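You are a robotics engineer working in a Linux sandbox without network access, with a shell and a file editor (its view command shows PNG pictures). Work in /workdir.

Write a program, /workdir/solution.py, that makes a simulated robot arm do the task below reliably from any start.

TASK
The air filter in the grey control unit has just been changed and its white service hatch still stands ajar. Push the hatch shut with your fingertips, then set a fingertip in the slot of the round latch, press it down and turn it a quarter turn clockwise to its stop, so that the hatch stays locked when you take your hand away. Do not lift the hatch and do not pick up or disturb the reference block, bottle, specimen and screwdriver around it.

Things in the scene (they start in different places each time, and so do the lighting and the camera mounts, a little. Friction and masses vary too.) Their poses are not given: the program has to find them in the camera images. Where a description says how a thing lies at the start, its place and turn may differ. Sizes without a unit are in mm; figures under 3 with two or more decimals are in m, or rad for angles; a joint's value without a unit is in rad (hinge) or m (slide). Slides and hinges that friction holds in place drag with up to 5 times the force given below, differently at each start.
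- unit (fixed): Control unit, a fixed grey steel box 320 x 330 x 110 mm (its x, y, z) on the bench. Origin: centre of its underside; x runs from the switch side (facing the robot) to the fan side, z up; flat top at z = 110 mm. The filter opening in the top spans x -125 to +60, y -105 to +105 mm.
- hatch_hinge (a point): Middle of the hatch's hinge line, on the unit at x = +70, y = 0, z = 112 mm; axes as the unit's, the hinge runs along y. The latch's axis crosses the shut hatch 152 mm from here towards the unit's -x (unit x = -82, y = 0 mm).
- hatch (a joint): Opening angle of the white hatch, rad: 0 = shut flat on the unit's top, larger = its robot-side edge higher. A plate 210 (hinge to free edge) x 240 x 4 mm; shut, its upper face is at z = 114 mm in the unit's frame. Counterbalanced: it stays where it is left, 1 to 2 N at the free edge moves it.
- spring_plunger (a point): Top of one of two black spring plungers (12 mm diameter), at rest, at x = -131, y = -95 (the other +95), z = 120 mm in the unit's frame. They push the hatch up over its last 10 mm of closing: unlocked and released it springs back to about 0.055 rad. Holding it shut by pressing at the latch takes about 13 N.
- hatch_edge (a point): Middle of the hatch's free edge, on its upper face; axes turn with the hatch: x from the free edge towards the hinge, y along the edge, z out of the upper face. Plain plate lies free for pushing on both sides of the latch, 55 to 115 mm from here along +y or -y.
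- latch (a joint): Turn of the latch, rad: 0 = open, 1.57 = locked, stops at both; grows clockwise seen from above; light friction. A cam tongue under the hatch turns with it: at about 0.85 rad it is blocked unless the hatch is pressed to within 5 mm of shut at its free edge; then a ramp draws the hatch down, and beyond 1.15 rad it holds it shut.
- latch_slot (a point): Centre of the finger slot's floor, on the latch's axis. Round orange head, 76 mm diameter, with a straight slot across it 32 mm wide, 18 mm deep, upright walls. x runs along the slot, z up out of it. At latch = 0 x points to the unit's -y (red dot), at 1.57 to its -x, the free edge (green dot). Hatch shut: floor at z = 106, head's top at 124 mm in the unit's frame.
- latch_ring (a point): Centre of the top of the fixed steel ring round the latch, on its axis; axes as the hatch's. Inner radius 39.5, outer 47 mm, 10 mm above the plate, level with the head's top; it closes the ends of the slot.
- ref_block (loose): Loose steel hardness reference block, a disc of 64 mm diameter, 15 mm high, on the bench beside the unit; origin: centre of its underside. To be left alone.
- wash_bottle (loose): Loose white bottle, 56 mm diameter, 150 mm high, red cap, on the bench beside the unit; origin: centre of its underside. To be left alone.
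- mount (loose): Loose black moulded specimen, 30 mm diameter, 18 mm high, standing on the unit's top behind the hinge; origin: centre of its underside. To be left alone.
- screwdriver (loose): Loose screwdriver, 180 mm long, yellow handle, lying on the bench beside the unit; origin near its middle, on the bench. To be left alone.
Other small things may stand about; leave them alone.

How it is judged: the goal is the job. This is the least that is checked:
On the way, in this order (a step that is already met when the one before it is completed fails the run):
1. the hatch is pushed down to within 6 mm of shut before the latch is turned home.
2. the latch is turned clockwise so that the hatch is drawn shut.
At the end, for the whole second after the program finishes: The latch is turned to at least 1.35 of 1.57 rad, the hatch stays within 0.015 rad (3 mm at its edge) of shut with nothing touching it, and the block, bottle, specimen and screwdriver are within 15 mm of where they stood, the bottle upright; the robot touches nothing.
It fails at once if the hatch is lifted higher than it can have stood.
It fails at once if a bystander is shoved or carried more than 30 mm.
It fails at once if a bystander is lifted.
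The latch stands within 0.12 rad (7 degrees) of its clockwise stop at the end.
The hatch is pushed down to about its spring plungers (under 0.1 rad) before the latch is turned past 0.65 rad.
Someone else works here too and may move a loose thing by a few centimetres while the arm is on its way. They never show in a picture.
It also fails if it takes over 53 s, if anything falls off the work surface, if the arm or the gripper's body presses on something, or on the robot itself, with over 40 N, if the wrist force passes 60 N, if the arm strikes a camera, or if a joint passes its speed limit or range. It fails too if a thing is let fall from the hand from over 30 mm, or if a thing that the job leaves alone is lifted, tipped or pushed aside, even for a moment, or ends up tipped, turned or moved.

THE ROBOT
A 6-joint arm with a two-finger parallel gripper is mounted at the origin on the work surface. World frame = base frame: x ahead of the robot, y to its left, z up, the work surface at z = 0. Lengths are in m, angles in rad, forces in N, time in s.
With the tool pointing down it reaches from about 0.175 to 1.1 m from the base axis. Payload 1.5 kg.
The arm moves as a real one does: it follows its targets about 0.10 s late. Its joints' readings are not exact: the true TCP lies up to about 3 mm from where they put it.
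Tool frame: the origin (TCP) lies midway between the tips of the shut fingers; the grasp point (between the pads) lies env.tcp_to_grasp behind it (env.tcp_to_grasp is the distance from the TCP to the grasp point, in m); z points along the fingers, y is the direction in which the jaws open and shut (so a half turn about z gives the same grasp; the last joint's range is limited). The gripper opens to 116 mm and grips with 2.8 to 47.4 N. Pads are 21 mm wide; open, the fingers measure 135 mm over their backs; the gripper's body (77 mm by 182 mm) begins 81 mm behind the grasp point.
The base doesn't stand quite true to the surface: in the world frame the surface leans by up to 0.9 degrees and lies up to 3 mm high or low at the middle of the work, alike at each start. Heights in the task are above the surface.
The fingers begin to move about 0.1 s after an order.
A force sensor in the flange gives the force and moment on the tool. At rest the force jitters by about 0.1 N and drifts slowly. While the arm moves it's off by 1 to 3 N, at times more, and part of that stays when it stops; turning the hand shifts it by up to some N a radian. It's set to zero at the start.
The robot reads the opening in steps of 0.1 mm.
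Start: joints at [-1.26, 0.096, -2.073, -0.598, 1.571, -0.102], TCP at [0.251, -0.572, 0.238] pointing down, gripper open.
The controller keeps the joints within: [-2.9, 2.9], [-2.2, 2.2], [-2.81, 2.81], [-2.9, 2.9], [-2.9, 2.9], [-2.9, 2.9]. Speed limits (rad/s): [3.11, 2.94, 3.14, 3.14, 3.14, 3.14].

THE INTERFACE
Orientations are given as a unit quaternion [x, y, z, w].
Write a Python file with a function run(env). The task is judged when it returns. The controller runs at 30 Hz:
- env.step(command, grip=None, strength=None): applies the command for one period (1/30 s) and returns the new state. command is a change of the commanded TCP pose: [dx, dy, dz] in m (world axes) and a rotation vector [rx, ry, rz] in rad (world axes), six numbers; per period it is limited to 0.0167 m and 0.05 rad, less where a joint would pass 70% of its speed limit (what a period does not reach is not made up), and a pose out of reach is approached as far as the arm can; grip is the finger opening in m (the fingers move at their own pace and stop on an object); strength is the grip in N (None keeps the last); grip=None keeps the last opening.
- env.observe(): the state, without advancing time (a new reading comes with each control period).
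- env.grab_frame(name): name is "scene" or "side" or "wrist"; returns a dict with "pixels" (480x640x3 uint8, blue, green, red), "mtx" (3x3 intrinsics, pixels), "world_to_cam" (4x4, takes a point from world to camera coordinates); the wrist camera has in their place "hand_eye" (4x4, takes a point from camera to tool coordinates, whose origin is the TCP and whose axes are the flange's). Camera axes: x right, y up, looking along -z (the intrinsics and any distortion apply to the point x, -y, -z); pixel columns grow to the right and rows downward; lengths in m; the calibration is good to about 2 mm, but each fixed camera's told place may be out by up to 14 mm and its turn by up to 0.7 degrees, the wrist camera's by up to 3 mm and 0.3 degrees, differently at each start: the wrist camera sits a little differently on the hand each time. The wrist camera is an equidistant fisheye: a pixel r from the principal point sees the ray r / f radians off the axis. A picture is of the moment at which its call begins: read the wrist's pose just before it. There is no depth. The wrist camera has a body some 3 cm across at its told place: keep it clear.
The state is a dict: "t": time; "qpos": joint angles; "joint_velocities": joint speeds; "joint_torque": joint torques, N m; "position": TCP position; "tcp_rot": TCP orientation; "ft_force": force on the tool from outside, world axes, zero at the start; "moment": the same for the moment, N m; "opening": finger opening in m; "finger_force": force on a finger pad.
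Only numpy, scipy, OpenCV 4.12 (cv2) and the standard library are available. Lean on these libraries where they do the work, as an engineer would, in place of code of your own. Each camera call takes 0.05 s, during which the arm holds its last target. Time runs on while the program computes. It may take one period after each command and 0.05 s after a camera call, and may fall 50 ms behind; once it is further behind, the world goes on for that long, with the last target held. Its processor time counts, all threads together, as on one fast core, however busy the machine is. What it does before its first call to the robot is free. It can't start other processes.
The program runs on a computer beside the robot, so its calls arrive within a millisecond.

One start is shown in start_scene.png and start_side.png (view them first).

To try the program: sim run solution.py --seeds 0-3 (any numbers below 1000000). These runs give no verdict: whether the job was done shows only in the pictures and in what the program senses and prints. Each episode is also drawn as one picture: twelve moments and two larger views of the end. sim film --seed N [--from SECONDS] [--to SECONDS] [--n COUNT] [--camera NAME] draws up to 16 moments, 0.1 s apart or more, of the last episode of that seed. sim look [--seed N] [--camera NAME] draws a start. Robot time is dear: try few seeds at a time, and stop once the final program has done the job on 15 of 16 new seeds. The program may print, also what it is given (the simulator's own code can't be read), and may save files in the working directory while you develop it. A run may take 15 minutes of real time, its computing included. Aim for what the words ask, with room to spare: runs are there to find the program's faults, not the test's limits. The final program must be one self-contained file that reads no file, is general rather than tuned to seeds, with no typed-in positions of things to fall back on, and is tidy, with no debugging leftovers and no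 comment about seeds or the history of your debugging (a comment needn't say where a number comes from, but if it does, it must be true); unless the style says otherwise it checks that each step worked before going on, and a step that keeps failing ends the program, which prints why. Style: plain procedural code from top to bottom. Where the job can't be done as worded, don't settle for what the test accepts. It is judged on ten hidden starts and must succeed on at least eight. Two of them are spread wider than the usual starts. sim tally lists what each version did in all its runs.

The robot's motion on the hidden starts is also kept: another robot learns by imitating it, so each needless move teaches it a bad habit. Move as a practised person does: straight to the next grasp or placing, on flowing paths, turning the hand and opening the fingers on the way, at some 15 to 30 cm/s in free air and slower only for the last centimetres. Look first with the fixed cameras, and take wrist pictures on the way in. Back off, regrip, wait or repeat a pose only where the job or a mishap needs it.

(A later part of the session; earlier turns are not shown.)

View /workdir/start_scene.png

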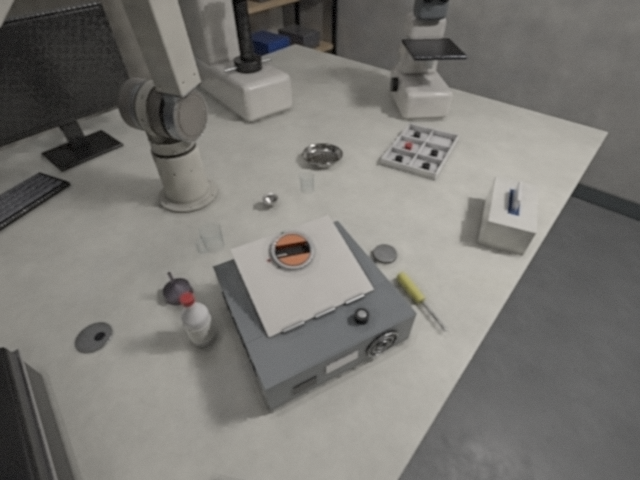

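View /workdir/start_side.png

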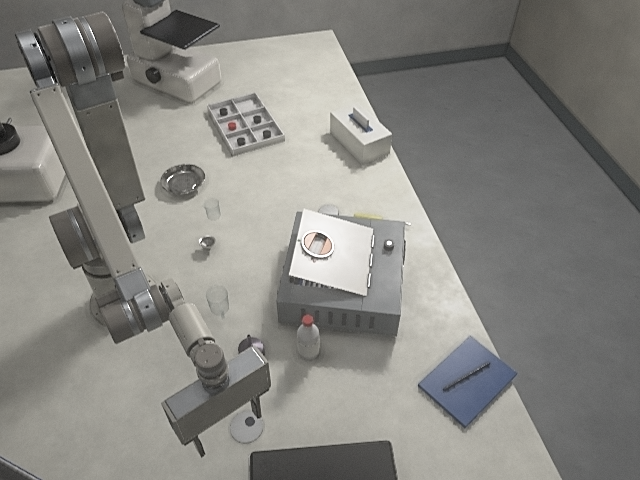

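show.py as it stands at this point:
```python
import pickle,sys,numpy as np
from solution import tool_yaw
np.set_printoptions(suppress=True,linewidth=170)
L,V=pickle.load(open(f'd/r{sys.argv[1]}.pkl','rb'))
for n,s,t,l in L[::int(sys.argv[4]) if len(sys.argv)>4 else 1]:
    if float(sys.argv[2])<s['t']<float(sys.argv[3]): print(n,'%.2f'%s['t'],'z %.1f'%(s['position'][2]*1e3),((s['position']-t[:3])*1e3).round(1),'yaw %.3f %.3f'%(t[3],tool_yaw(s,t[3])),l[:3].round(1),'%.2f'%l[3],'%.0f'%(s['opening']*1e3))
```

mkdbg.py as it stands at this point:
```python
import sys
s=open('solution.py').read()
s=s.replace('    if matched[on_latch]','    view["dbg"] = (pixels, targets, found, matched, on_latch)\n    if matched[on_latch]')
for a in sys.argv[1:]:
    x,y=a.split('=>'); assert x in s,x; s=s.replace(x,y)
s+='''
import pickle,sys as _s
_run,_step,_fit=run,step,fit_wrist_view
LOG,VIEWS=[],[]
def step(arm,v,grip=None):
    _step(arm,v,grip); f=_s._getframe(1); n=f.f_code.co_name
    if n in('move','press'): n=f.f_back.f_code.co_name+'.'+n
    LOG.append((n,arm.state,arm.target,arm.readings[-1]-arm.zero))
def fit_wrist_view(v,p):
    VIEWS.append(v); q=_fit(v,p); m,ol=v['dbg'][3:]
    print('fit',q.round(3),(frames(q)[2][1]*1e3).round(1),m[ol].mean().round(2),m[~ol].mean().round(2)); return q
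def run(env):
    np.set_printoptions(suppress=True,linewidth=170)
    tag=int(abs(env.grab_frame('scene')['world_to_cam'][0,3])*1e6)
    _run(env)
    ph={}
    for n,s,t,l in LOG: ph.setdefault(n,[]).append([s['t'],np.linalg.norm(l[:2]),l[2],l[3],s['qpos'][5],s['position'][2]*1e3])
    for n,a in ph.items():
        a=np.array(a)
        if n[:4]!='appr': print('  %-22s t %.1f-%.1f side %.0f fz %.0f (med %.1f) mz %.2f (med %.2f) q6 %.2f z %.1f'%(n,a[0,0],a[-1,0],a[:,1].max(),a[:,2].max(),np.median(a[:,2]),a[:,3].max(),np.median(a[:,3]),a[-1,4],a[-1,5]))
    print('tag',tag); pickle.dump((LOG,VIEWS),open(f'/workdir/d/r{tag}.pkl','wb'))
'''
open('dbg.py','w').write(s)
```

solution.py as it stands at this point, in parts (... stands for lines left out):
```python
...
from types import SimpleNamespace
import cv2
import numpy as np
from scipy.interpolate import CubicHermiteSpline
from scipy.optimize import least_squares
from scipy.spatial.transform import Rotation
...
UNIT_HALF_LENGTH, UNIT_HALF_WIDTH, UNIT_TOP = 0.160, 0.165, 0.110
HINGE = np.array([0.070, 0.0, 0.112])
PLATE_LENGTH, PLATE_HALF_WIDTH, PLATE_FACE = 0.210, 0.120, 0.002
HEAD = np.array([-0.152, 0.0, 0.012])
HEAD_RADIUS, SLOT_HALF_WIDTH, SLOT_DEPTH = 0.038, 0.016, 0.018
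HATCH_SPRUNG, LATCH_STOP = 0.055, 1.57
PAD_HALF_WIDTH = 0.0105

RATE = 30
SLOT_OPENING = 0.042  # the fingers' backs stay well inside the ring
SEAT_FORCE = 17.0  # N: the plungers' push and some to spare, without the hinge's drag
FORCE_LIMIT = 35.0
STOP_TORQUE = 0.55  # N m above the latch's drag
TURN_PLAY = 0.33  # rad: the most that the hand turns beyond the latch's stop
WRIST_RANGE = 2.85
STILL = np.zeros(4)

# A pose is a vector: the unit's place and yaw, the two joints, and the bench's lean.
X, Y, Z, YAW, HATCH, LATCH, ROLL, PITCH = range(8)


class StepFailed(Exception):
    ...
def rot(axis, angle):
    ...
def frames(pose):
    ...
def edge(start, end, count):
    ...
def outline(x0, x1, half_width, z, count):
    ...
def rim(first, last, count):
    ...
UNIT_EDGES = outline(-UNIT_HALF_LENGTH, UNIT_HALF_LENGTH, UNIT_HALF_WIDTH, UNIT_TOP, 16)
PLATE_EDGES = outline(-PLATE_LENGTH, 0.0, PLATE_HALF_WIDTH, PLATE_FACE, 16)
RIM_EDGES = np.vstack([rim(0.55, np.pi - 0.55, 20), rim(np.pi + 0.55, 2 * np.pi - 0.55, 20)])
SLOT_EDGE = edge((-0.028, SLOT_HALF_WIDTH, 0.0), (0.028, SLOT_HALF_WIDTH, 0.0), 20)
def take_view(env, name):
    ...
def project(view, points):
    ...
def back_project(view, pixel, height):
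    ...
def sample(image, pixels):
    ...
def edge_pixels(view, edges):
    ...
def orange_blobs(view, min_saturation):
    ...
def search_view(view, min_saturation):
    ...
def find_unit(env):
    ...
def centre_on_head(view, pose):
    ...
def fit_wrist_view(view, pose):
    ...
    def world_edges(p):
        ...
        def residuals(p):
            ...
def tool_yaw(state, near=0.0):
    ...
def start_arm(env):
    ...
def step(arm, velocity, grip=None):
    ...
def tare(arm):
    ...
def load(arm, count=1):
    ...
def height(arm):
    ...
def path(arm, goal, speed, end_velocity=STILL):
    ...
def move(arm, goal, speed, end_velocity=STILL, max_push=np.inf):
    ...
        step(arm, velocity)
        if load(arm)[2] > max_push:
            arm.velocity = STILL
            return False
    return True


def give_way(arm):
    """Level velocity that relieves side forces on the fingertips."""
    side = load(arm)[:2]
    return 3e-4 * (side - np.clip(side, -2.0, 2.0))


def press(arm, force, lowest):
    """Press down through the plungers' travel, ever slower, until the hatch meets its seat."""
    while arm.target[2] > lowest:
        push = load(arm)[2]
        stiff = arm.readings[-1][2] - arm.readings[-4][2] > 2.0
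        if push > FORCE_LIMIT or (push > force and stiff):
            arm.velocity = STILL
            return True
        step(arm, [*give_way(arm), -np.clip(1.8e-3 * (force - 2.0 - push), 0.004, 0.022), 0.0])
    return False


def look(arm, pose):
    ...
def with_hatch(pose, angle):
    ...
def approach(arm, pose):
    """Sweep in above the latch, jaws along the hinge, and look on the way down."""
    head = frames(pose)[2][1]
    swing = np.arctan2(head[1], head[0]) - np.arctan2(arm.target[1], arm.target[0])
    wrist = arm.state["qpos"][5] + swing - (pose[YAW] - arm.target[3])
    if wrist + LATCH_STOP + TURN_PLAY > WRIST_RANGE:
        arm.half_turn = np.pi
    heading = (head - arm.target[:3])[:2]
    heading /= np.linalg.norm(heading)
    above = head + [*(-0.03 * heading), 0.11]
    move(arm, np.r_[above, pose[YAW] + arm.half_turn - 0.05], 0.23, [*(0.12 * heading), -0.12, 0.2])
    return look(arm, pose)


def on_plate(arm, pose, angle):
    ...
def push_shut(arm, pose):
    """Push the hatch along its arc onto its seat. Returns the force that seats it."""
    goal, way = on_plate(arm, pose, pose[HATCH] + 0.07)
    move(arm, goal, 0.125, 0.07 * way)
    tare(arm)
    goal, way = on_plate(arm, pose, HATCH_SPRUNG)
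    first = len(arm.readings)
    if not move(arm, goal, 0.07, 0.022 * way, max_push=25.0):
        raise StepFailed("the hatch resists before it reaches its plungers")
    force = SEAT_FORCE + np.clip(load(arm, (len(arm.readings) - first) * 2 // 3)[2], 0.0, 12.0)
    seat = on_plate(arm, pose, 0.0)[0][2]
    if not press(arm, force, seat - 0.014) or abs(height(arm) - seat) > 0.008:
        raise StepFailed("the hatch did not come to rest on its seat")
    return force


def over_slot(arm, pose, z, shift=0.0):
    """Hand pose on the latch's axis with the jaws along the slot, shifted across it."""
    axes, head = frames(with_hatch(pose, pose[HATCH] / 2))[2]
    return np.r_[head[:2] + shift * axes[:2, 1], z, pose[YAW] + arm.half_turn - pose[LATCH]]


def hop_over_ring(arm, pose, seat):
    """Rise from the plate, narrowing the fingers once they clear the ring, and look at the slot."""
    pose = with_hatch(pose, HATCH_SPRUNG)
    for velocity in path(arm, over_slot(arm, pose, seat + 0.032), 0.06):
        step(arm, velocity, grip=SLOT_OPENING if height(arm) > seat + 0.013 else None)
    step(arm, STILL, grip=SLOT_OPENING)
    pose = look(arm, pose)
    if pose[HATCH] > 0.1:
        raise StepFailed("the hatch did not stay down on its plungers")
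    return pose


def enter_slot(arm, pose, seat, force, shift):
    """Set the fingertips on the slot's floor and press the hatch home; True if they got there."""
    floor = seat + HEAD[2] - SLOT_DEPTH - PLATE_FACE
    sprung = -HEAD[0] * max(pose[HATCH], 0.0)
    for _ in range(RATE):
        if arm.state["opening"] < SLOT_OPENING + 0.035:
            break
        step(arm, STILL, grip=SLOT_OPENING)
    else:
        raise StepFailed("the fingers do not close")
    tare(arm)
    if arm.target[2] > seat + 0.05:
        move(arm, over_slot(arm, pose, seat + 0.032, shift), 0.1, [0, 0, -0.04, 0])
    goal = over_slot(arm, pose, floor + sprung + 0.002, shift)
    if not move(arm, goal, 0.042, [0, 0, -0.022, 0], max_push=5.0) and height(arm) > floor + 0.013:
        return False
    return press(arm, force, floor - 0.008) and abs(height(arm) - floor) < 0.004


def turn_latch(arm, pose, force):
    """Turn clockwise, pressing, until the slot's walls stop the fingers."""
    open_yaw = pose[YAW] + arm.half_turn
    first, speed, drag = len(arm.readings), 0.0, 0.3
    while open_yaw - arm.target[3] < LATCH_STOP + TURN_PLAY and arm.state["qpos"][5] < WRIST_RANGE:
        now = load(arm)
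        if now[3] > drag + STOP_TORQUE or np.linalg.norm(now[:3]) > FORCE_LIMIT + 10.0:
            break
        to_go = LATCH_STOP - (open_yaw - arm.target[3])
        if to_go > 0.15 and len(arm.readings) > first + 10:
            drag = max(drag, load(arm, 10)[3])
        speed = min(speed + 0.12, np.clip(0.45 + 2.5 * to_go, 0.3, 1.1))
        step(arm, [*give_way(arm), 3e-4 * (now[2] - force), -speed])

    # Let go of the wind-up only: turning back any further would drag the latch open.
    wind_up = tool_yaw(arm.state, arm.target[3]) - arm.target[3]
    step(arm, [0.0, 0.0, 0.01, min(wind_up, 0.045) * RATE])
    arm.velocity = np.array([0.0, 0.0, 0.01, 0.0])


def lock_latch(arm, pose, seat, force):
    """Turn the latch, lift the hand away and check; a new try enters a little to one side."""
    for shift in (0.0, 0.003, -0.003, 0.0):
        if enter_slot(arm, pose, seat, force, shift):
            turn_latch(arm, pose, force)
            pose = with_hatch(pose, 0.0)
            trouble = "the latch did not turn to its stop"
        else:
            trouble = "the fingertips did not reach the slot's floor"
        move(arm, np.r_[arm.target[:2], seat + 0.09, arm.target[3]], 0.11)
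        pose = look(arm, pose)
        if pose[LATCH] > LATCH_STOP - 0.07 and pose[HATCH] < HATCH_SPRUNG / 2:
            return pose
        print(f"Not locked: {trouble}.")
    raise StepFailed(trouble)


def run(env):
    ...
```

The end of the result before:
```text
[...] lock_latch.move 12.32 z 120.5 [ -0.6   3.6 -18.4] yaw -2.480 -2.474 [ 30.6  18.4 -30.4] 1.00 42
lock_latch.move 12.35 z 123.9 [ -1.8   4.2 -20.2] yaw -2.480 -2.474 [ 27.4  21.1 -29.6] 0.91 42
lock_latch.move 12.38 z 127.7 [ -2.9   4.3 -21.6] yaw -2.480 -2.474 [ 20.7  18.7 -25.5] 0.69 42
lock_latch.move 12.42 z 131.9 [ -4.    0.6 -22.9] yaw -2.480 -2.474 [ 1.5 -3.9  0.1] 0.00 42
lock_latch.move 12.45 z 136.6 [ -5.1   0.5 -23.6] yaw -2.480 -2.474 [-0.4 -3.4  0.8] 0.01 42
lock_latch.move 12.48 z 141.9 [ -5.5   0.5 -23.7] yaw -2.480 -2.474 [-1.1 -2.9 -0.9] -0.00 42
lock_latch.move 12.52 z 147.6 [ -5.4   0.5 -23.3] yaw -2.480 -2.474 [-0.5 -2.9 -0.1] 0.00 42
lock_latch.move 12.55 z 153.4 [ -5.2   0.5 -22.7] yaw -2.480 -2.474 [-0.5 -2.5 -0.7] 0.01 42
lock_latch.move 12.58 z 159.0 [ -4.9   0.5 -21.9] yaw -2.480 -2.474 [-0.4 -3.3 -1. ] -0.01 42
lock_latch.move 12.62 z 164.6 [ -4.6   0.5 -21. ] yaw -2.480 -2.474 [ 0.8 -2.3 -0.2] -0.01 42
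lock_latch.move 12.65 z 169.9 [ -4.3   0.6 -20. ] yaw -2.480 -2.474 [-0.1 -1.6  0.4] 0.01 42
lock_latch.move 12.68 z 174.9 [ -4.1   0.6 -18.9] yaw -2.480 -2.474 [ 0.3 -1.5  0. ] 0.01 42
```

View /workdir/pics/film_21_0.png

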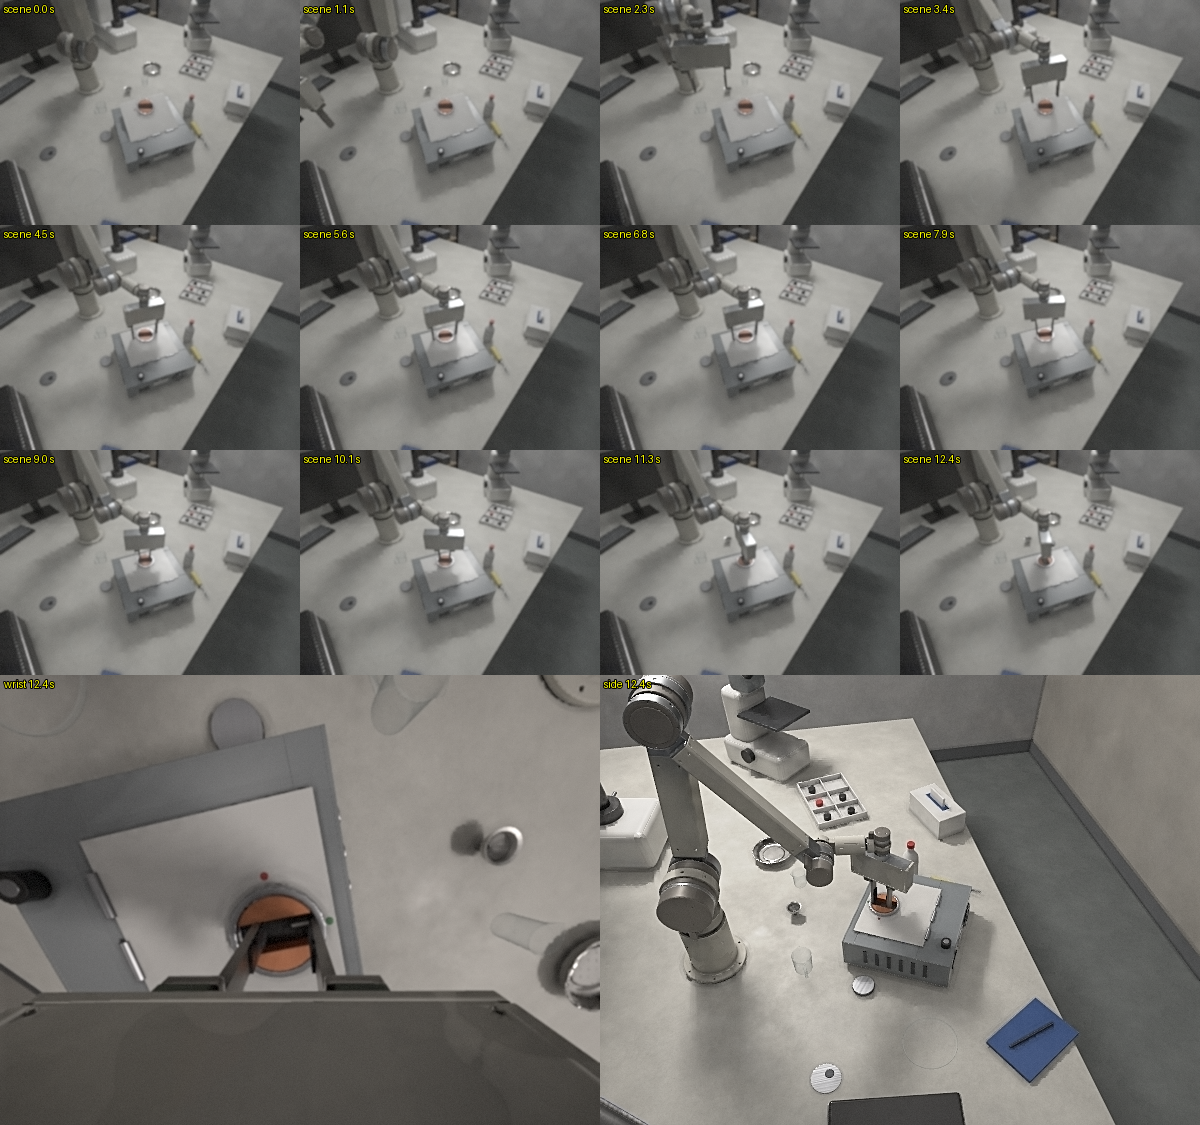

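```bash
cd /workdir; python3 show.py 439658 7.9 11.6 2; python3 - <<'E'
import pickle,numpy as np
np.set_printoptions(suppress=True)
p,sh,L=pickle.load(open('d/e.pkl','rb'))
for t,s,c in L[::2]:
    if 6.2<s['t']<7.6 or s['t']>12.6: print(t,round(s['t'],2),round(s['position'][2]*1e3,1),((s['position']-c[:3])*1e3).round(1),s['ft_force'].round(1))
E
```

```text
enter_slot.move 7.95 z 147.1 [-0.8 -0.4 -0.2] yaw -0.914 -0.914 [-0.7 -0.3  0.2] -0.00 67
enter_slot.move 8.02 z 147.4 [-0.6 -0.4  1.9] yaw -0.913 -0.914 [-0.3 -0.3  0.3] -0.01 58
enter_slot.move 8.08 z 147.4 [-0.6 -0.4  4.5] yaw -0.913 -0.914 [ 0.  -0.7  0.3] 0.02 50
enter_slot.move 8.15 z 147.2 [-0.2 -0.4  7.6] yaw -0.912 -0.914 [-0.8 -0.5 -0.2] 0.00 44
enter_slot.move 8.22 z 145.8 [ 1.4 -0.3 10. ] yaw -0.912 -0.914 [ 0.1 -1.2  0.4] 0.01 42
enter_slot.move 8.28 z 142.6 [ 2.6 -0.2 10.8] yaw -0.911 -0.914 [ 0.2 -1.3  0.6] -0.01 42
enter_slot.move 8.35 z 138.6 [ 3.6 -0.1 10.7] yaw -0.911 -0.913 [ 1.5 -0.8 -0.1] 0.00 42
enter_slot.move 8.42 z 134.0 [ 3.9 -0.   9.8] yaw -0.910 -0.912 [-0.4  0.2  0.6] 0.02 42
enter_slot.move 8.48 z 128.8 [ 2.9 -0.1  7.8] yaw -0.910 -0.911 [ 0.3 -0.7  0.2] 0.01 42
enter_slot.move 8.55 z 124.1 [ 1.6 -0.2  5.5] yaw -0.910 -0.910 [ 0.1 -0.6  1.1] 0.00 42
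enter_slot.press 8.62 z 120.5 [ 0.7 -0.2  3.5] yaw -0.910 -0.910 [-0.4 -0.3  0.5] 0.00 42
enter_slot.press 8.68 z 118.2 [ 0.3 -0.3  2.6] yaw -0.910 -0.910 [-0.6 -0.4 -0.2] 0.01 42
enter_slot.press 8.75 z 116.9 [ 0.4 -0.2  2.8] yaw -0.910 -0.909 [-2.1 -0.8  4. ] 0.03 42
enter_slot.press 8.82 z 115.8 [ 0.5 -0.2  3.1] yaw -0.910 -0.909 [-3.9 -0.6  4.8] 0.09 42
enter_slot.press 8.88 z 114.7 [ 0.5 -0.2  3.3] yaw -0.910 -0.909 [-4.4 -1.3  6.3] 0.09 42
enter_slot.press 8.95 z 113.5 [ 0.7 -0.2  3.3] yaw -0.910 -0.909 [-5.3 -1.9  8.1] 0.09 42
enter_slot.press 9.02 z 112.5 [ 0.9 -0.3  3.2] yaw -0.910 -0.909 [-6.3 -1.1  9.8] 0.12 42
enter_slot.press 9.08 z 111.6 [ 1.1 -0.3  3. ] yaw -0.910 -0.909 [-6.4 -1.3 10.2] 0.10 42
enter_slot.press 9.15 z 110.9 [ 1.2 -0.3  3. ] yaw -0.910 -0.909 [-7.1 -2.4 11.2] 0.11 42
enter_slot.press 9.22 z 110.3 [ 1.3 -0.3  3. ] yaw -0.910 -0.909 [-7.6 -2.9 12.1] 0.11 42
enter_slot.press 9.28 z 109.9 [ 1.5 -0.3  3. ] yaw -0.910 -0.909 [-7.9 -3.  12.7] 0.07 42
enter_slot.press 9.35 z 109.5 [ 1.6 -0.3  3.1] yaw -0.910 -0.909 [-8.4 -2.7 13.3] 0.06 42
enter_slot.press 9.42 z 109.2 [ 1.8 -0.3  3.1] yaw -0.910 -0.909 [-8.9 -2.8 13.6] 0.06 42
enter_slot.press 9.48 z 109.0 [ 1.9 -0.3  3.1] yaw -0.910 -0.909 [-8.8 -2.8 14.8] 0.06 42
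enter_slot.press 9.55 z 108.8 [ 2.1 -0.3  3.2] yaw -0.910 -0.909 [-9.  -2.5 15.5] 0.06 42
enter_slot.press 9.62 z 108.7 [ 2.2 -0.3  3.4] yaw -0.910 -0.909 [-9.8 -2.4 16.9] 0.09 42
enter_slot.press 9.68 z 108.6 [ 2.4 -0.3  3.6] yaw -0.910 -0.909 [-10.1  -3.   18.3] 0.09 42
turn_latch 9.75 z 108.5 [ 2.6 -0.2  3.5] yaw -0.922 -0.909 [-10.7  -2.8  19. ] 0.10 42
turn_latch 9.82 z 108.5 [ 2.7 -0.2  3.5] yaw -0.950 -0.916 [-10.2  -3.   19.2] 0.11 42
turn_latch 9.88 z 108.5 [ 2.8 -0.2  3.4] yaw -0.994 -0.939 [-9.1 -2.8 19.1] 0.10 42
turn_latch 9.95 z 108.5 [ 3.  -0.2  3.4] yaw -1.054 -0.977 [-8.9 -2.9 20.1] 0.12 42
turn_latch 10.02 z 108.5 [ 3.1 -0.2  3.4] yaw -1.126 -1.030 [-8.7 -2.3 19.7] 0.13 42
turn_latch 10.08 z 108.4 [ 3.2 -0.2  3.3] yaw -1.200 -1.096 [-9.3 -3.1 19.2] 0.12 42
turn_latch 10.15 z 108.4 [ 3.3 -0.2  3.3] yaw -1.273 -1.167 [-9.2 -3.7 19.5] 0.12 42
turn_latch 10.22 z 108.4 [ 3.4 -0.2  3.2] yaw -1.346 -1.240 [-9.6 -2.4 20.4] 0.12 42
turn_latch 10.28 z 108.4 [ 3.5 -0.2  3.1] yaw -1.420 -1.313 [-8.4 -3.  21.6] 0.10 42
turn_latch 10.35 z 108.3 [ 3.6 -0.2  3. ] yaw -1.493 -1.386 [-8.8 -3.2 20.8] 0.11 42
turn_latch 10.42 z 108.3 [ 3.7 -0.2  2.9] yaw -1.566 -1.460 [-8.5 -3.5 22.9] 0.12 42
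turn_latch 10.48 z 108.3 [ 3.8 -0.2  2.8] yaw -1.640 -1.533 [-8.2 -3.9 22.9] 0.09 42
turn_latch 10.55 z 108.3 [ 3.9 -0.2  2.7] yaw -1.713 -1.606 [-8.3 -4.5 23.9] 0.12 42
turn_latch 10.62 z 108.2 [ 4.  -0.1  2.5] yaw -1.786 -1.679 [-7.8 -4.2 24.5] 0.09 42
turn_latch 10.68 z 108.2 [ 4.1 -0.1  2.4] yaw -1.860 -1.753 [-8.6 -4.1 24.9] 0.10 42
turn_latch 10.75 z 108.2 [ 4.2 -0.1  2.2] yaw -1.933 -1.826 [-8.7 -4.4 24.6] 0.10 42
turn_latch 10.82 z 108.2 [ 4.3 -0.   2.1] yaw -2.006 -1.899 [-8.5 -3.4 25.1] 0.10 42
turn_latch 10.88 z 108.1 [4.3 0.  1.9] yaw -2.076 -1.972 [-7.9 -3.7 26.1] 0.10 42
turn_latch 10.95 z 108.2 [4.4 0.  1.8] yaw -2.135 -2.042 [-5.6 -4.2 21.5] 0.10 42
turn_latch 11.02 z 108.3 [4.4 0.1 1.9] yaw -2.184 -2.105 [-2.5 -2.9 19.3] 0.11 42
turn_latch 11.08 z 108.4 [4.3 0.1 1.9] yaw -2.226 -2.158 [-2.4 -4.1 18.1] 0.10 42
turn_latch 11.15 z 108.4 [4.3 0.2 1.9] yaw -2.261 -2.203 [-3.1 -4.2 19.1] 0.09 42
turn_latch 11.22 z 108.4 [4.3 0.2 1.9] yaw -2.290 -2.240 [-4.1 -4.6 19.3] 0.09 42
turn_latch 11.28 z 108.4 [4.4 0.3 1.9] yaw -2.315 -2.271 [-0.8 -2.4 17.7] 0.43 42
turn_latch 11.35 z 108.4 [4.4 0.4 1.9] yaw -2.335 -2.298 [-0.6 -2.3 17.7] 0.43 42
turn_latch 11.42 z 108.4 [4.4 0.4 1.9] yaw -2.355 -2.320 [-1.3 -2.6 17.3] 0.42 42
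turn_latch 11.48 z 108.4 [4.4 0.4 1.9] yaw -2.375 -2.341 [-0.7 -2.3 18. ] 0.43 42
turn_latch 11.55 z 108.4 [4.4 0.4 2. ] yaw -2.395 -2.362 [-1.7 -3.1 18.1] 0.43 42
c 6.25 113.5 [ 0.4 -0.5  2.2] [-24.6   5.1  35.9]
c 6.32 113.4 [ 0.4 -0.5  2. ] [-25.7   6.   38.2]
a 6.43 113.4 [ 0.4 -0.5  1.8] [-25.7   5.9  38.3]
a 6.5 113.4 [ 0.3 -0.5 -0.2] [-25.7   6.2  38.1]
a 6.57 113.4 [ 0.1 -0.5 -3.6] [-28.6   6.7  37.2]
a 6.63 114.1 [-0.8 -0.3 -7.3] [-17.    0.6  20.5]
a 6.7 116.4 [ -2.   -0.1 -10. ] [-6.3 -3.9  7.9]
a 6.77 119.8 [ -3.    0.3 -11.4] [-1.  -3.6  2.9]
a 6.83 123.6 [ -4.2   1.  -12.1] [-2.3  0.  -1.5]
a 6.9 128.2 [ -4.7   1.3 -10.9] [-1.2  0.1 -1.9]
a 6.97 133.9 [-3.4  0.7 -7.2] [-1.2  0.7 -1.1]
a 7.08 141.0 [-0.6 -0.6 -0.4] [-0.8 -0.6 -0.4]
a 7.15 141.9 [-0.1 -0.8  0.5] [-0.7 -0.6 -1.4]
a 7.22 141.7 [-0.3 -0.7  0.4] [-0.7 -0.6 -1.8]
a 7.28 141.7 [-0.4 -0.6  0.3] [-0.7 -0.8 -1.1]
a 7.35 141.6 [-0.4 -0.6  0.3] [-1.2 -0.6 -1.5]
a 7.42 141.6 [-0.5 -0.6  0.2] [-1.1 -0.3 -1.4]
a 7.48 141.6 [-0.5 -0.5  0.2] [-1.4 -0.7 -1.6]
a 7.55 141.5 [-0.5 -0.5  0.2] [-1.1 -0.4 -1.8]
f 12.67 106.4 [ 0.6  0.7 -0.8] [-3.3  2.6 14. ]
f 12.73 106.5 [ 0.6  0.6 -0.8] [-0.9  1.8 13. ]
f 12.8 106.5 [ 0.5  0.3 -0.8] [-0.6 -0.1 14. ]
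a 12.87 106.5 [ 0.5  0.3 -2.2] [-0.4  0.4 13.7]
a 12.93 106.9 [ 0.5  0.3 -5.7] [0.4 0.2 5.9]
a 13.0 107.8 [ -0.9   0.7 -10.9] [ 0.  -0.8 -1.7]
a 13.07 110.7 [ -3.4   1.3 -15.6] [ 2.4 -5.3 -6.2]
a 13.13 117.0 [ -4.9   1.5 -18.1] [ 0.9 -7.8 -7.6]
a 13.2 125.6 [ -5.    1.8 -19.2] [ 0.3  0.2 -1.4]
a 13.27 135.6 [ -4.5   1.6 -19.1] [-1.  -1.1 -2.2]
a 13.33 146.0 [ -4.    1.3 -18.6] [-0.6 -0.9 -0.9]
a 13.4 156.3 [ -3.7   1.1 -17.6] [-0.8 -1.1 -0.3]
a 13.47 166.1 [ -3.4   1.  -16.2] [ 1.1 -0.8 -0.8]
a 13.53 175.1 [ -3.1   0.9 -14. ] [-0.4 -0.9 -2.2]
a 13.6 182.9 [ -2.9   0.8 -11.3] [ 0.2 -1.3 -2.3]
a 13.67 189.2 [-2.6  0.6 -7.7] [ 0.1 -0.8 -0.6]
```

```bash
cd /workdir; python3 - <<'E'
import pickle,numpy as np
from scipy.spatial.transform import Rotation as R
np.set_printoptions(suppress=True,linewidth=170)
L,V=pickle.load(open('d/r439658.pkl','rb'))
q0=None
for n,s,t,l in L:
    if 6.9<s['t']<8.8:
        if q0 is None:q0=s['qpos']
        print('%.2f'%s['t'],'%.1f'%(t[2]*1e3),((s['position']-t[:3])*1e3).round(1),((s['qpos']-q0)*1e3).round(1)[:5],s['joint_torque'][1:4].round(1),(R.from_quat(s['tcp_rot']).as_matrix()[:2,2]*1e3).round(1))
E
```

```text
6.93 109.4 [5.4 0.3 6.6] [0. 0. 0. 0. 0.] [ 7.1 -0.7 -1.3] [15.6  1.1]
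6.97 109.7 [5.4 0.3 6.3] [ 0.   0.1 -0.1 -0.4 -0. ] [ 6.9 -0.8 -1.3] [15.8  1.1]
7.00 110.6 [5.3 0.3 5.4] [ 0.   0.1 -0.2 -0.6 -0. ] [ 4.1 -0.7 -1.1] [15.9  1.1]
7.03 112.0 [5.1 0.2 4. ] [ 0.   0.1 -0.2 -0.6 -0. ] [-3.7 -0.1 -0.6] [15.9  1.1]
7.07 113.8 [4.9 0.2 2.2] [ 0.   0.1 -0.2 -0.6 -0.1] [-16.2   1.3   0.4] [15.9  1.1]
7.10 116.0 [ 4.5  0.2 -0.1] [ 0.1  0.  -0.3 -0.6  0.2] [-29.1   3.1   1.9] [15.8  1.3]
7.13 118.5 [ 4.2  0.2 -2.3] [ 0.1 -0.7 -0.2  0.3  0.4] [-36.8   5.4   2.8] [15.7  1.6]
7.17 121.2 [ 3.3  0.5 -4.6] [ 0.1 -2.4 -0.2  3.8  1.9] [-40.6   8.1   2.9] [13.9  2.9]
7.20 124.2 [ 2.1  0.8 -6.9] [ 0.1 -5.3 -0.2  9.4  3.7] [-42.3  11.    2.9] [11.   4.5]
7.23 127.2 [ 0.6  0.7 -8.9] [ 0.1 -9.2 -0.2 16.4  3.8] [-41.2  14.    2.5] [7.9 4.5]
7.27 130.2 [ -0.8   0.5 -10.6] [  0.1 -13.9   0.   25.    3.8] [-39.7  15.9   1.7] [4.3 4.2]
7.30 133.2 [ -2.2   0.4 -11.9] [  0.2 -19.2   0.7  34.5   3.6] [-38.3  17.3   0.9] [0.8 3.8]
7.33 136.1 [ -3.5   0.3 -12.9] [  0.4 -24.8   1.6  44.3   3.3] [-37.1  18.8   0.1] [-2.5  3.3]
7.37 138.9 [ -4.5   0.1 -13.6] [  0.5 -30.5   2.7  54.    2.8] [-36.4  20.3  -0.5] [-5.4  2.5]
7.40 141.4 [ -5.4  -0.3 -13.9] [  0.6 -36.    3.9  63.1   1.4] [-35.8  21.5  -0.8] [-7.7  1. ]
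7.43 143.6 [ -5.8  -0.4 -13.7] [  0.6 -41.3   5.4  71.1   1.4] [-34.6  21.8  -0.8] [-8.9  0.9]
7.47 145.4 [ -5.9  -0.4 -13. ] [  0.6 -46.4   7.1  78.    1.4] [-32.9  21.5  -0.8] [-9.   0.9]
7.50 146.8 [ -5.7  -0.4 -12. ] [  0.6 -51.    9.   84.2   1.4] [-31.   20.8  -0.7] [-8.7  0.9]
7.53 147.7 [ -5.3  -0.4 -10.5] [  0.6 -55.   10.9  89.5   1.4] [-29.   20.   -0.6] [-8.1  1. ]
7.57 148.0 [-4.9 -0.4 -8.8] [  0.6 -58.4  12.6  94.    1.4] [-28.9  20.5  -0.7] [-7.5  1. ]
7.60 148.0 [-4.4 -0.4 -7.2] [  0.6 -61.2  14.2  98.1   1.4] [-28.2  20.4  -0.7] [-7.1  1. ]
7.68 148.0 [-3.1 -0.4 -4.2] [  0.6 -65.1  17.8 103.9   0.7] [-30.1  19.9  -0.8] [-5.4  0.5]
7.72 148.0 [-2.6 -0.4 -3.4] [  0.6 -65.8  18.9 104.9   0.6] [-32.1  20.2  -0.7] [-4.7  0.4]
7.75 148.0 [-2.1 -0.4 -2.8] [  0.6 -66.2  19.8 105.7   0.5] [-33.6  20.2  -0.7] [-4.1  0.4]
7.78 148.0 [-1.8 -0.4 -2.4] [  0.6 -66.5  20.5 106.4   0.4] [-34.6  20.4  -0.6] [-3.8  0.3]
7.82 148.0 [-1.6 -0.4 -2.1] [  0.6 -66.8  21.1 107.    0.4] [-35.2  20.5  -0.7] [-3.5  0.3]
7.85 148.0 [-1.4 -0.4 -1.8] [  0.5 -67.1  21.6 107.4   0.3] [-35.4  20.8  -0.7] [-3.2  0.2]
7.88 148.0 [-1.1 -0.4 -1.4] [  0.6 -67.4  22.  107.8   0.2] [-35.2  20.8  -0.8] [-2.8  0.2]
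7.92 147.8 [-1.  -0.4 -1. ] [  0.6 -67.7  22.3 108.    0.2] [-34.9  20.8  -0.7] [-2.5  0.2]
7.95 147.3 [-0.8 -0.4 -0.2] [  0.6 -68.   22.6 108.2   0.2] [-33.6  20.7  -0.7] [-2.   0.1]
7.98 146.6 [-0.6 -0.4  0.8] [  0.5 -68.2  22.9 108.2   0.1] [-31.3  20.5  -0.9] [-1.6  0.1]
8.02 145.6 [-0.6 -0.4  1.9] [  0.5 -68.1  23.  108.2   0.1] [-25.3  20.4  -1.5] [-1.5  0.1]
8.05 144.3 [-0.6 -0.4  3.1] [  0.5 -68.2  23.  108.2   0.1] [-16.1  19.9  -2.3] [-1.4  0.1]
8.08 142.9 [-0.6 -0.4  4.5] [  0.6 -68.1  23.  108.2   0. ] [-4.3 18.9 -3.5] [-1.4  0.1]
8.12 141.3 [-0.6 -0.4  6.1] [  0.6 -68.   23.  108.1   0. ] [ 4.6 17.8 -4.5] [-1.4  0. ]
8.15 139.6 [-0.2 -0.4  7.6] [  0.6 -66.9  23.  105.6   0. ] [ 7.4 16.5 -4.7] [-0.1  0.1]
8.18 137.7 [ 0.6 -0.3  9. ] [  0.6 -64.7  23.  100.9  -0. ] [ 7.4 14.9 -4.2] [2.5 0.3]
8.22 135.8 [ 1.4 -0.3 10. ] [  0.6 -61.4  23.   95.4  -0. ] [ 5.4 13.1 -4.1] [4.7 0.4]
8.25 133.8 [ 2.1 -0.2 10.6] [  0.6 -57.3  23.   90.   -0. ] [ 2.9 11.1 -4.1] [6.  0.5]
8.28 131.8 [ 2.6 -0.2 10.8] [  0.6 -52.7  23.   84.8  -0. ] [ 0.2  8.9 -4.1] [6.5 0.5]
8.32 129.8 [ 3.1 -0.1 10.8] [  0.5 -47.6  23.   79.6  -0.1] [-2.2  6.6 -4.2] [6.7 0.5]
8.35 127.9 [ 3.6 -0.1 10.7] [  0.6 -42.4  23.   74.2  -0.1] [-4.1  4.2 -4.3] [6.9 0.5]
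8.38 126.0 [ 3.9 -0.1 10.4] [  0.5 -37.3  22.7  68.6  -0.1] [-5.5  3.6 -4.2] [6.9 0.5]
8.42 124.2 [ 3.9 -0.   9.8] [  0.6 -32.2  21.7  63.2  -0.1] [-6.7  3.8 -4.2] [6.4 0.5]
8.45 122.5 [ 3.5 -0.1  8.9] [  0.6 -27.4  20.4  58.   -0.1] [-7.6  4.4 -4.1] [5.4 0.4]
8.48 121.0 [ 2.9 -0.1  7.8] [  0.6 -22.9  18.7  53.1  -0.1] [-8.4  5.3 -4.2] [4.  0.3]
8.52 119.7 [ 2.2 -0.1  6.7] [  0.6 -18.6  17.   48.6  -0.1] [-9.4  5.9 -4.2] [2.7 0.2]
8.55 118.6 [ 1.6 -0.2  5.5] [  0.6 -14.8  15.4  44.3  -0.1] [-10.3   6.4  -4.2] [1.4 0.1]
8.58 117.7 [ 1.1 -0.2  4.4] [  0.6 -11.4  14.   40.5  -0.1] [-11.2   6.6  -4.2] [0.5 0.1]
8.62 117.0 [ 0.7 -0.2  3.5] [ 0.6 -8.4 12.8 37.1 -0.1] [-11.8   6.6  -4.2] [-0.3  0. ]
8.65 116.3 [ 0.4 -0.2  2.9] [ 0.5 -6.  11.9 34.3 -0.1] [-11.7   6.5  -4.2] [-0.7 -0. ]
8.68 115.5 [ 0.3 -0.3  2.6] [ 0.6 -4.1 11.3 31.9 -0.1] [-10.5   6.3  -4.2] [-0.9 -0. ]
8.72 114.8 [ 0.3 -0.3  2.6] [ 0.5 -2.5 10.8 29.6 -0.1] [-8.9  5.9 -4.2] [-0.7  0. ]
8.75 114.1 [ 0.4 -0.2  2.8] [ 0.6 -1.1 10.5 27.4 -0. ] [-7.2  5.5 -4.1] [-0.1  0.1]
8.78 113.4 [ 0.4 -0.2  3. ] [ 0.6  0.1 10.2 25.4 -0. ] [-5.2  5.3 -4.2] [0.3 0.1]
```

```bash
cd /workdir; python3 - <<'E'
s=open('solution.py').read()
def rep(a,b):
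    global s
    assert s.count(a)==1,a; s=s.replace(a,b)
def between(a,b,new):
    global s
    i=s.index(a); j=s.index(b,i); s=s[:i]+new+s[j:]
rep("TURN_PLAY = 0.33  # rad: the most that the hand turns beyond the latch's stop\n","SLOT_PLAY = 0.17  # rad: about how far the fingers turn in the slot before they meet its walls\nMAX_TURN = LATCH_STOP + 2 * SLOT_PLAY\n")
s=s.replace("LATCH_STOP + TURN_PLAY","MAX_TURN")
between("def give_way","def look",'''def steer(arm, place):
    """Level velocity that keeps the tips over a place: joint friction makes them stray."""
    aim = place - 1.5 * (arm.state["position"][:2] - place)
    return np.clip((aim - arm.target[:2]) / 0.12, -0.05, 0.05)


def give_way(arm):
    """Level velocity that relieves side forces on the fingertips."""
    side = load(arm)[:2]
    return 3e-4 * (side - np.clip(side, -3.0, 3.0))


def press(arm, place, force, lowest):
    """Press down through the plungers' travel, ever slower, until the hatch meets its seat."""
    while arm.target[2] > lowest:
        push = load(arm)[2]
        stiff = arm.readings[-1][2] - arm.readings[-4][2] > 1.5
        if push > force + (0.0 if stiff else 6.0):
            arm.velocity = STILL
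            return True
        step(arm, [*steer(arm, place), -np.clip(2e-3 * (force - 1.0 - push), 0.005, 0.022), 0.0])
    return False


''')
rep("FORCE_LIMIT = 35.0\n","FORCE_LIMIT = 42.0\n"); rep("FORCE_LIMIT + 10.0","FORCE_LIMIT")
rep("press(arm, force, seat - 0.014)","press(arm, goal[:2], force, seat - 0.016)")
between("def hop_over_ring","def turn_latch",'''def hop_over_ring(arm, pose, seat):
    """Rise from the plate, narrowing the fingers once they clear the ring, and look at the slot."""
    pose = with_hatch(pose, HATCH_SPRUNG)
    top = over_slot(arm, pose, seat + HOP)
    move(arm, np.r_[top[:2], seat + 0.012, arm.target[3]], 0.05, [0.0, 0.0, 0.09, 0.0])
    for velocity in path(arm, top, 0.06):
        step(arm, velocity, grip=SLOT_OPENING if height(arm) > seat + 0.009 else None)
    step(arm, STILL, grip=SLOT_OPENING)
    pose = look(arm, pose)
    if pose[HATCH] > 0.1:
        raise StepFailed("the hatch did not stay down on its plungers")
    return pose


def enter_slot(arm, pose, seat, force, shift):
    """Set the fingertips on the slot's floor and press the hatch home; True if they got there."""
    floor = seat + HEAD[2] - SLOT_DEPTH - PLATE_FACE
    sprung = -HEAD[0] * max(pose[HATCH], 0.0)
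    goal = over_slot(arm, pose, floor + sprung + 0.001, shift)
    if arm.target[2] > seat + 1.5 * HOP:
        move(arm, over_slot(arm, pose, seat + HOP, shift), 0.08, [0.0, 0.0, -0.04, 0.0])
    tare(arm)
    for velocity in path(arm, goal, 0.042, [0.0, 0.0, -0.022, 0.0]):
        step(arm, [*steer(arm, goal[:2]), *velocity[2:]])
        if height(arm) < seat + 0.024 and arm.state["opening"] > SLOT_OPENING + 0.008:
            raise StepFailed("the fingers did not narrow to fit the slot")
        if load(arm)[2] > 6.0:
            if height(arm) > floor + sprung + 0.005:
                arm.velocity = STILL
                return False
            break
    return press(arm, goal[:2], force, floor - 0.012) and abs(height(arm) - floor) < 0.004


''')
rep("SEAT_FORCE =","HOP = 0.037  # height over the shut plate at which the fingers cross the ring\nSEAT_FORCE =")
rep("3e-4 * (now[2] - force)","4e-4 * (now[2] - force)")
between("\n    # Let go of the wind-up","def lock_latch",'''

def leave_slot(arm, seat):
    """Lift the fingers out, untwisting them from the walls once they are off the floor."""
    place = arm.state["position"][:2].copy()
    wind_up = tool_yaw(arm.state, arm.target[3]) - arm.target[3]
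    step(arm, [*steer(arm, place), 0.02, np.clip(wind_up * RATE, 0.0, 1.4)])
    free_yaw = arm.target[3] + SLOT_PLAY
    for _ in range(2 * RATE):
        if height(arm) > seat + 0.008:
            break
        # While the tips still press on the floor, turning back would drag the latch open.
        untwist = 0.0 if load(arm)[2] > 4.0 else min(0.8, 10.0 * (free_yaw - arm.target[3]))
        step(arm, [*steer(arm, place), min(arm.velocity[2] + 0.005, 0.045), untwist])
    move(arm, np.r_[place, seat + 0.09, arm.target[3]], 0.12)


''')
rep("""            pose = with_hatch(pose, 0.0)
""","""            leave_slot(arm, seat)
            pose = with_hatch(pose, 0.0)
""")
rep("""            trouble = "the fingertips did not reach the slot's floor"
        move(arm, np.r_[arm.target[:2], seat + 0.09, arm.target[3]], 0.11)
""","""            move(arm, over_slot(arm, pose, seat + 0.06, shift), 0.06)
            trouble = "the fingertips did not reach the slot's floor"
""")
open('solution.py','w').write(s)
E
cat >> mkdbg.py <<'E'
s=s.replace("    print('tag',tag)","""    en=[(s['position'],) for n,s,t,l in LOG if n=='enter_slot']; zs=[s['position'][2] for n,s,t,l in LOG if n=='push_shut.press'][-1]
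    e=np.array([p[0] for p in en]); k=e[:,2]<zs+.021
    print('  entry stray',(np.linalg.norm(e[k,:2]-e[-1,:2],axis=1).max()*1e3).round(1),'leave min fz',min([l[2] for n,s,t,l in LOG if n[:5]=='leave']+[0]))
    print('tag',tag)""")
open('dbg.py','w').write(s)
E
python3 mkdbg.py; sim run dbg.py --seeds 0,1,7
```

```text
seed 0: ran (12.23 s)
  peaks (forces smoothed over 0.04 s; joint_speed as a share of its limit): {'wrist_N': 28.7, 'joint_speed': 0.35}
  printed:
    fit [ 0.598 -0.035  0.005 -0.499  0.249  0.232  0.01  -0.009] [531.1  -1.1 165.5] 1.0 0.75
    fit [ 0.598 -0.035  0.004 -0.5    0.05   0.24   0.009 -0.012] [525.4   2.5 134.8] 1.0 0.67
    fit [ 0.601 -0.034  0.004 -0.501  0.005  1.572 -0.001 -0.017] [527.    5.3 127.8] 0.95 0.79
    Locked: latch at 1.57 rad, hatch at 0.005 rad.
      push_shut.move         t 2.9-4.3 side 4 fz 5 (med 0.2) mz 0.04 (med 0.02) q6 0.38 z 131.1
      push_shut.press        t 4.3-5.1 side 15 fz 20 (med 8.0) mz 0.81 (med 0.32) q6 0.38 z 116.1
      hop_over_ring.move     t 5.1-5.4 side 17 fz 23 (med 22.1) mz 0.93 (med 0.90) q6 0.38 z 118.8
      hop_over_ring          t 5.4-5.8 side 5 fz 5 (med 0.4) mz 0.02 (med -0.02) q6 0.59 z 147.6
      enter_slot             t 5.9-6.7 side 2 fz 1 (med -0.2) mz 0.03 (med 0.01) q6 0.62 z 116.7
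      enter_slot.press       t 6.8-7.6 side 7 fz 18 (med 6.4) mz 0.17 (med 0.01) q6 0.62 z 107.6
      turn_latch             t 7.7-9.6 side 11 fz 27 (med 20.4) mz 0.92 (med 0.25) q6 2.09 z 107.4
      leave_slot             t 9.6-10.3 side 10 fz 16 (med -0.6) mz 1.05 (med 0.10) q6 1.93 z 125.6
      leave_slot.move        t 10.3-10.9 side 6 fz 2 (med -0.4) mz 0.02 (med -0.00) q6 1.92 z 203.5
      entry stray 1.3 leave min fz -3.783181045546253
    tag 424605
seed 1: ran (12.73 s)
  peaks (forces smoothed over 0.04 s; joint_speed as a share of its limit): {'wrist_N': 28.05, 'joint_speed': 0.35}
  printed:
    fit [ 0.566  0.026  0.004  0.607  0.294  0.17   0.004 -0.007] [505.3 -15.9 170.9] 1.0 0.73
    fit [ 0.567  0.026  0.003  0.608  0.052  0.168  0.005 -0.01 ] [498.7 -20.6 134.4] 1.0 0.7
    fit [ 0.569  0.028  0.004  0.608  0.001  1.573  0.003 -0.01 ] [500.2 -19.4 127.3] 0.93 0.79
    Locked: latch at 1.57 rad, hatch at 0.001 rad.
      push_shut.move         t 2.7-4.2 side 6 fz 4 (med 0.2) mz 0.11 (med 0.07) q6 -0.78 z 129.7
      push_shut.press        t 4.3-5.1 side 14 fz 18 (med 8.1) mz 0.05 (med -0.36) q6 -0.78 z 115.4
      hop_over_ring.move     t 5.1-5.4 side 15 fz 21 (med 19.7) mz 0.02 (med -0.41) q6 -0.78 z 118.3
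      hop_over_ring          t 5.4-5.8 side 6 fz 5 (med -0.1) mz 0.15 (med -0.00) q6 -0.63 z 148.0
      enter_slot             t 5.9-6.7 side 2 fz 1 (med 0.1) mz 0.02 (med 0.01) q6 -0.61 z 116.5
      enter_slot.press       t 6.7-7.8 side 5 fz 19 (med 7.9) mz 0.03 (med -0.06) q6 -0.61 z 107.3
      turn_latch             t 7.8-10.1 side 16 fz 26 (med 21.4) mz 1.22 (med 0.14) q6 1.01 z 107.2
      leave_slot             t 10.1-10.8 side 19 fz 18 (med -0.4) mz 1.63 (med 0.11) q6 0.84 z 124.1
      leave_slot.move        t 10.8-11.4 side 5 fz 1 (med -0.2) mz -0.04 (med -0.05) q6 0.84 z 202.4
      entry stray 1.6 leave min fz -17.068975719259843
    tag 442700
seed 7: ran (12.83 s)
  peaks (forces smoothed over 0.04 s; joint_speed as a share of its limit): {'wrist_N': 35.57, 'joint_speed': 0.35}
  printed:
    fit [ 0.627  0.049  0.004 -0.695  0.271  0.218  0.004 -0.012] [568.4  95.7 167.6] 1.0 0.77
    fit [ 0.627  0.05   0.004 -0.693  0.05   0.214  0.006 -0.006] [563.4 100.8 135.7] 1.0 0.65
    fit [ 0.628  0.049  0.003 -0.695  0.017  1.572 -0.002 -0.009] [563.8 101.6 128.6] 0.93 0.7
    Locked: latch at 1.57 rad, hatch at 0.017 rad.
      push_shut.move         t 3.3-4.8 side 2 fz 5 (med 0.4) mz 0.03 (med -0.00) q6 0.76 z 129.9
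      push_shut.press        t 4.8-5.6 side 13 fz 19 (med 8.6) mz 0.39 (med 0.12) q6 0.76 z 117.0
      hop_over_ring.move     t 5.6-5.9 side 15 fz 22 (med 21.3) mz 0.46 (med 0.43) q6 0.76 z 119.8
      hop_over_ring          t 5.9-6.3 side 5 fz 6 (med 0.6) mz 0.03 (med -0.01) q6 0.96 z 148.2
      enter_slot             t 6.4-7.2 side 2 fz 2 (med 0.1) mz 0.06 (med -0.00) q6 0.97 z 117.2
      enter_slot.press       t 7.2-8.0 side 8 fz 25 (med 4.6) mz 0.10 (med 0.06) q6 0.97 z 108.2
      turn_latch             t 8.0-10.2 side 18 fz 30 (med 18.8) mz 0.87 (med 0.10) q6 2.53 z 108.6
      leave_slot             t 10.2-10.9 side 15 fz 9 (med -0.3) mz 0.99 (med 0.23) q6 2.37 z 125.3
      leave_slot.move        t 10.9-11.5 side 3 fz 0 (med -0.9) mz 0.02 (med -0.00) q6 2.36 z 204.2
      entry stray 1.2 leave min fz -8.235314425616917
    tag 439658
seed 0 drawn, picture: /workdir/pics/film_24_0.png
seed 1 drawn, picture: /workdir/pics/film_24_1.png
seed 7 drawn, picture: /workdir/pics/film_24_7.png
3 run
```

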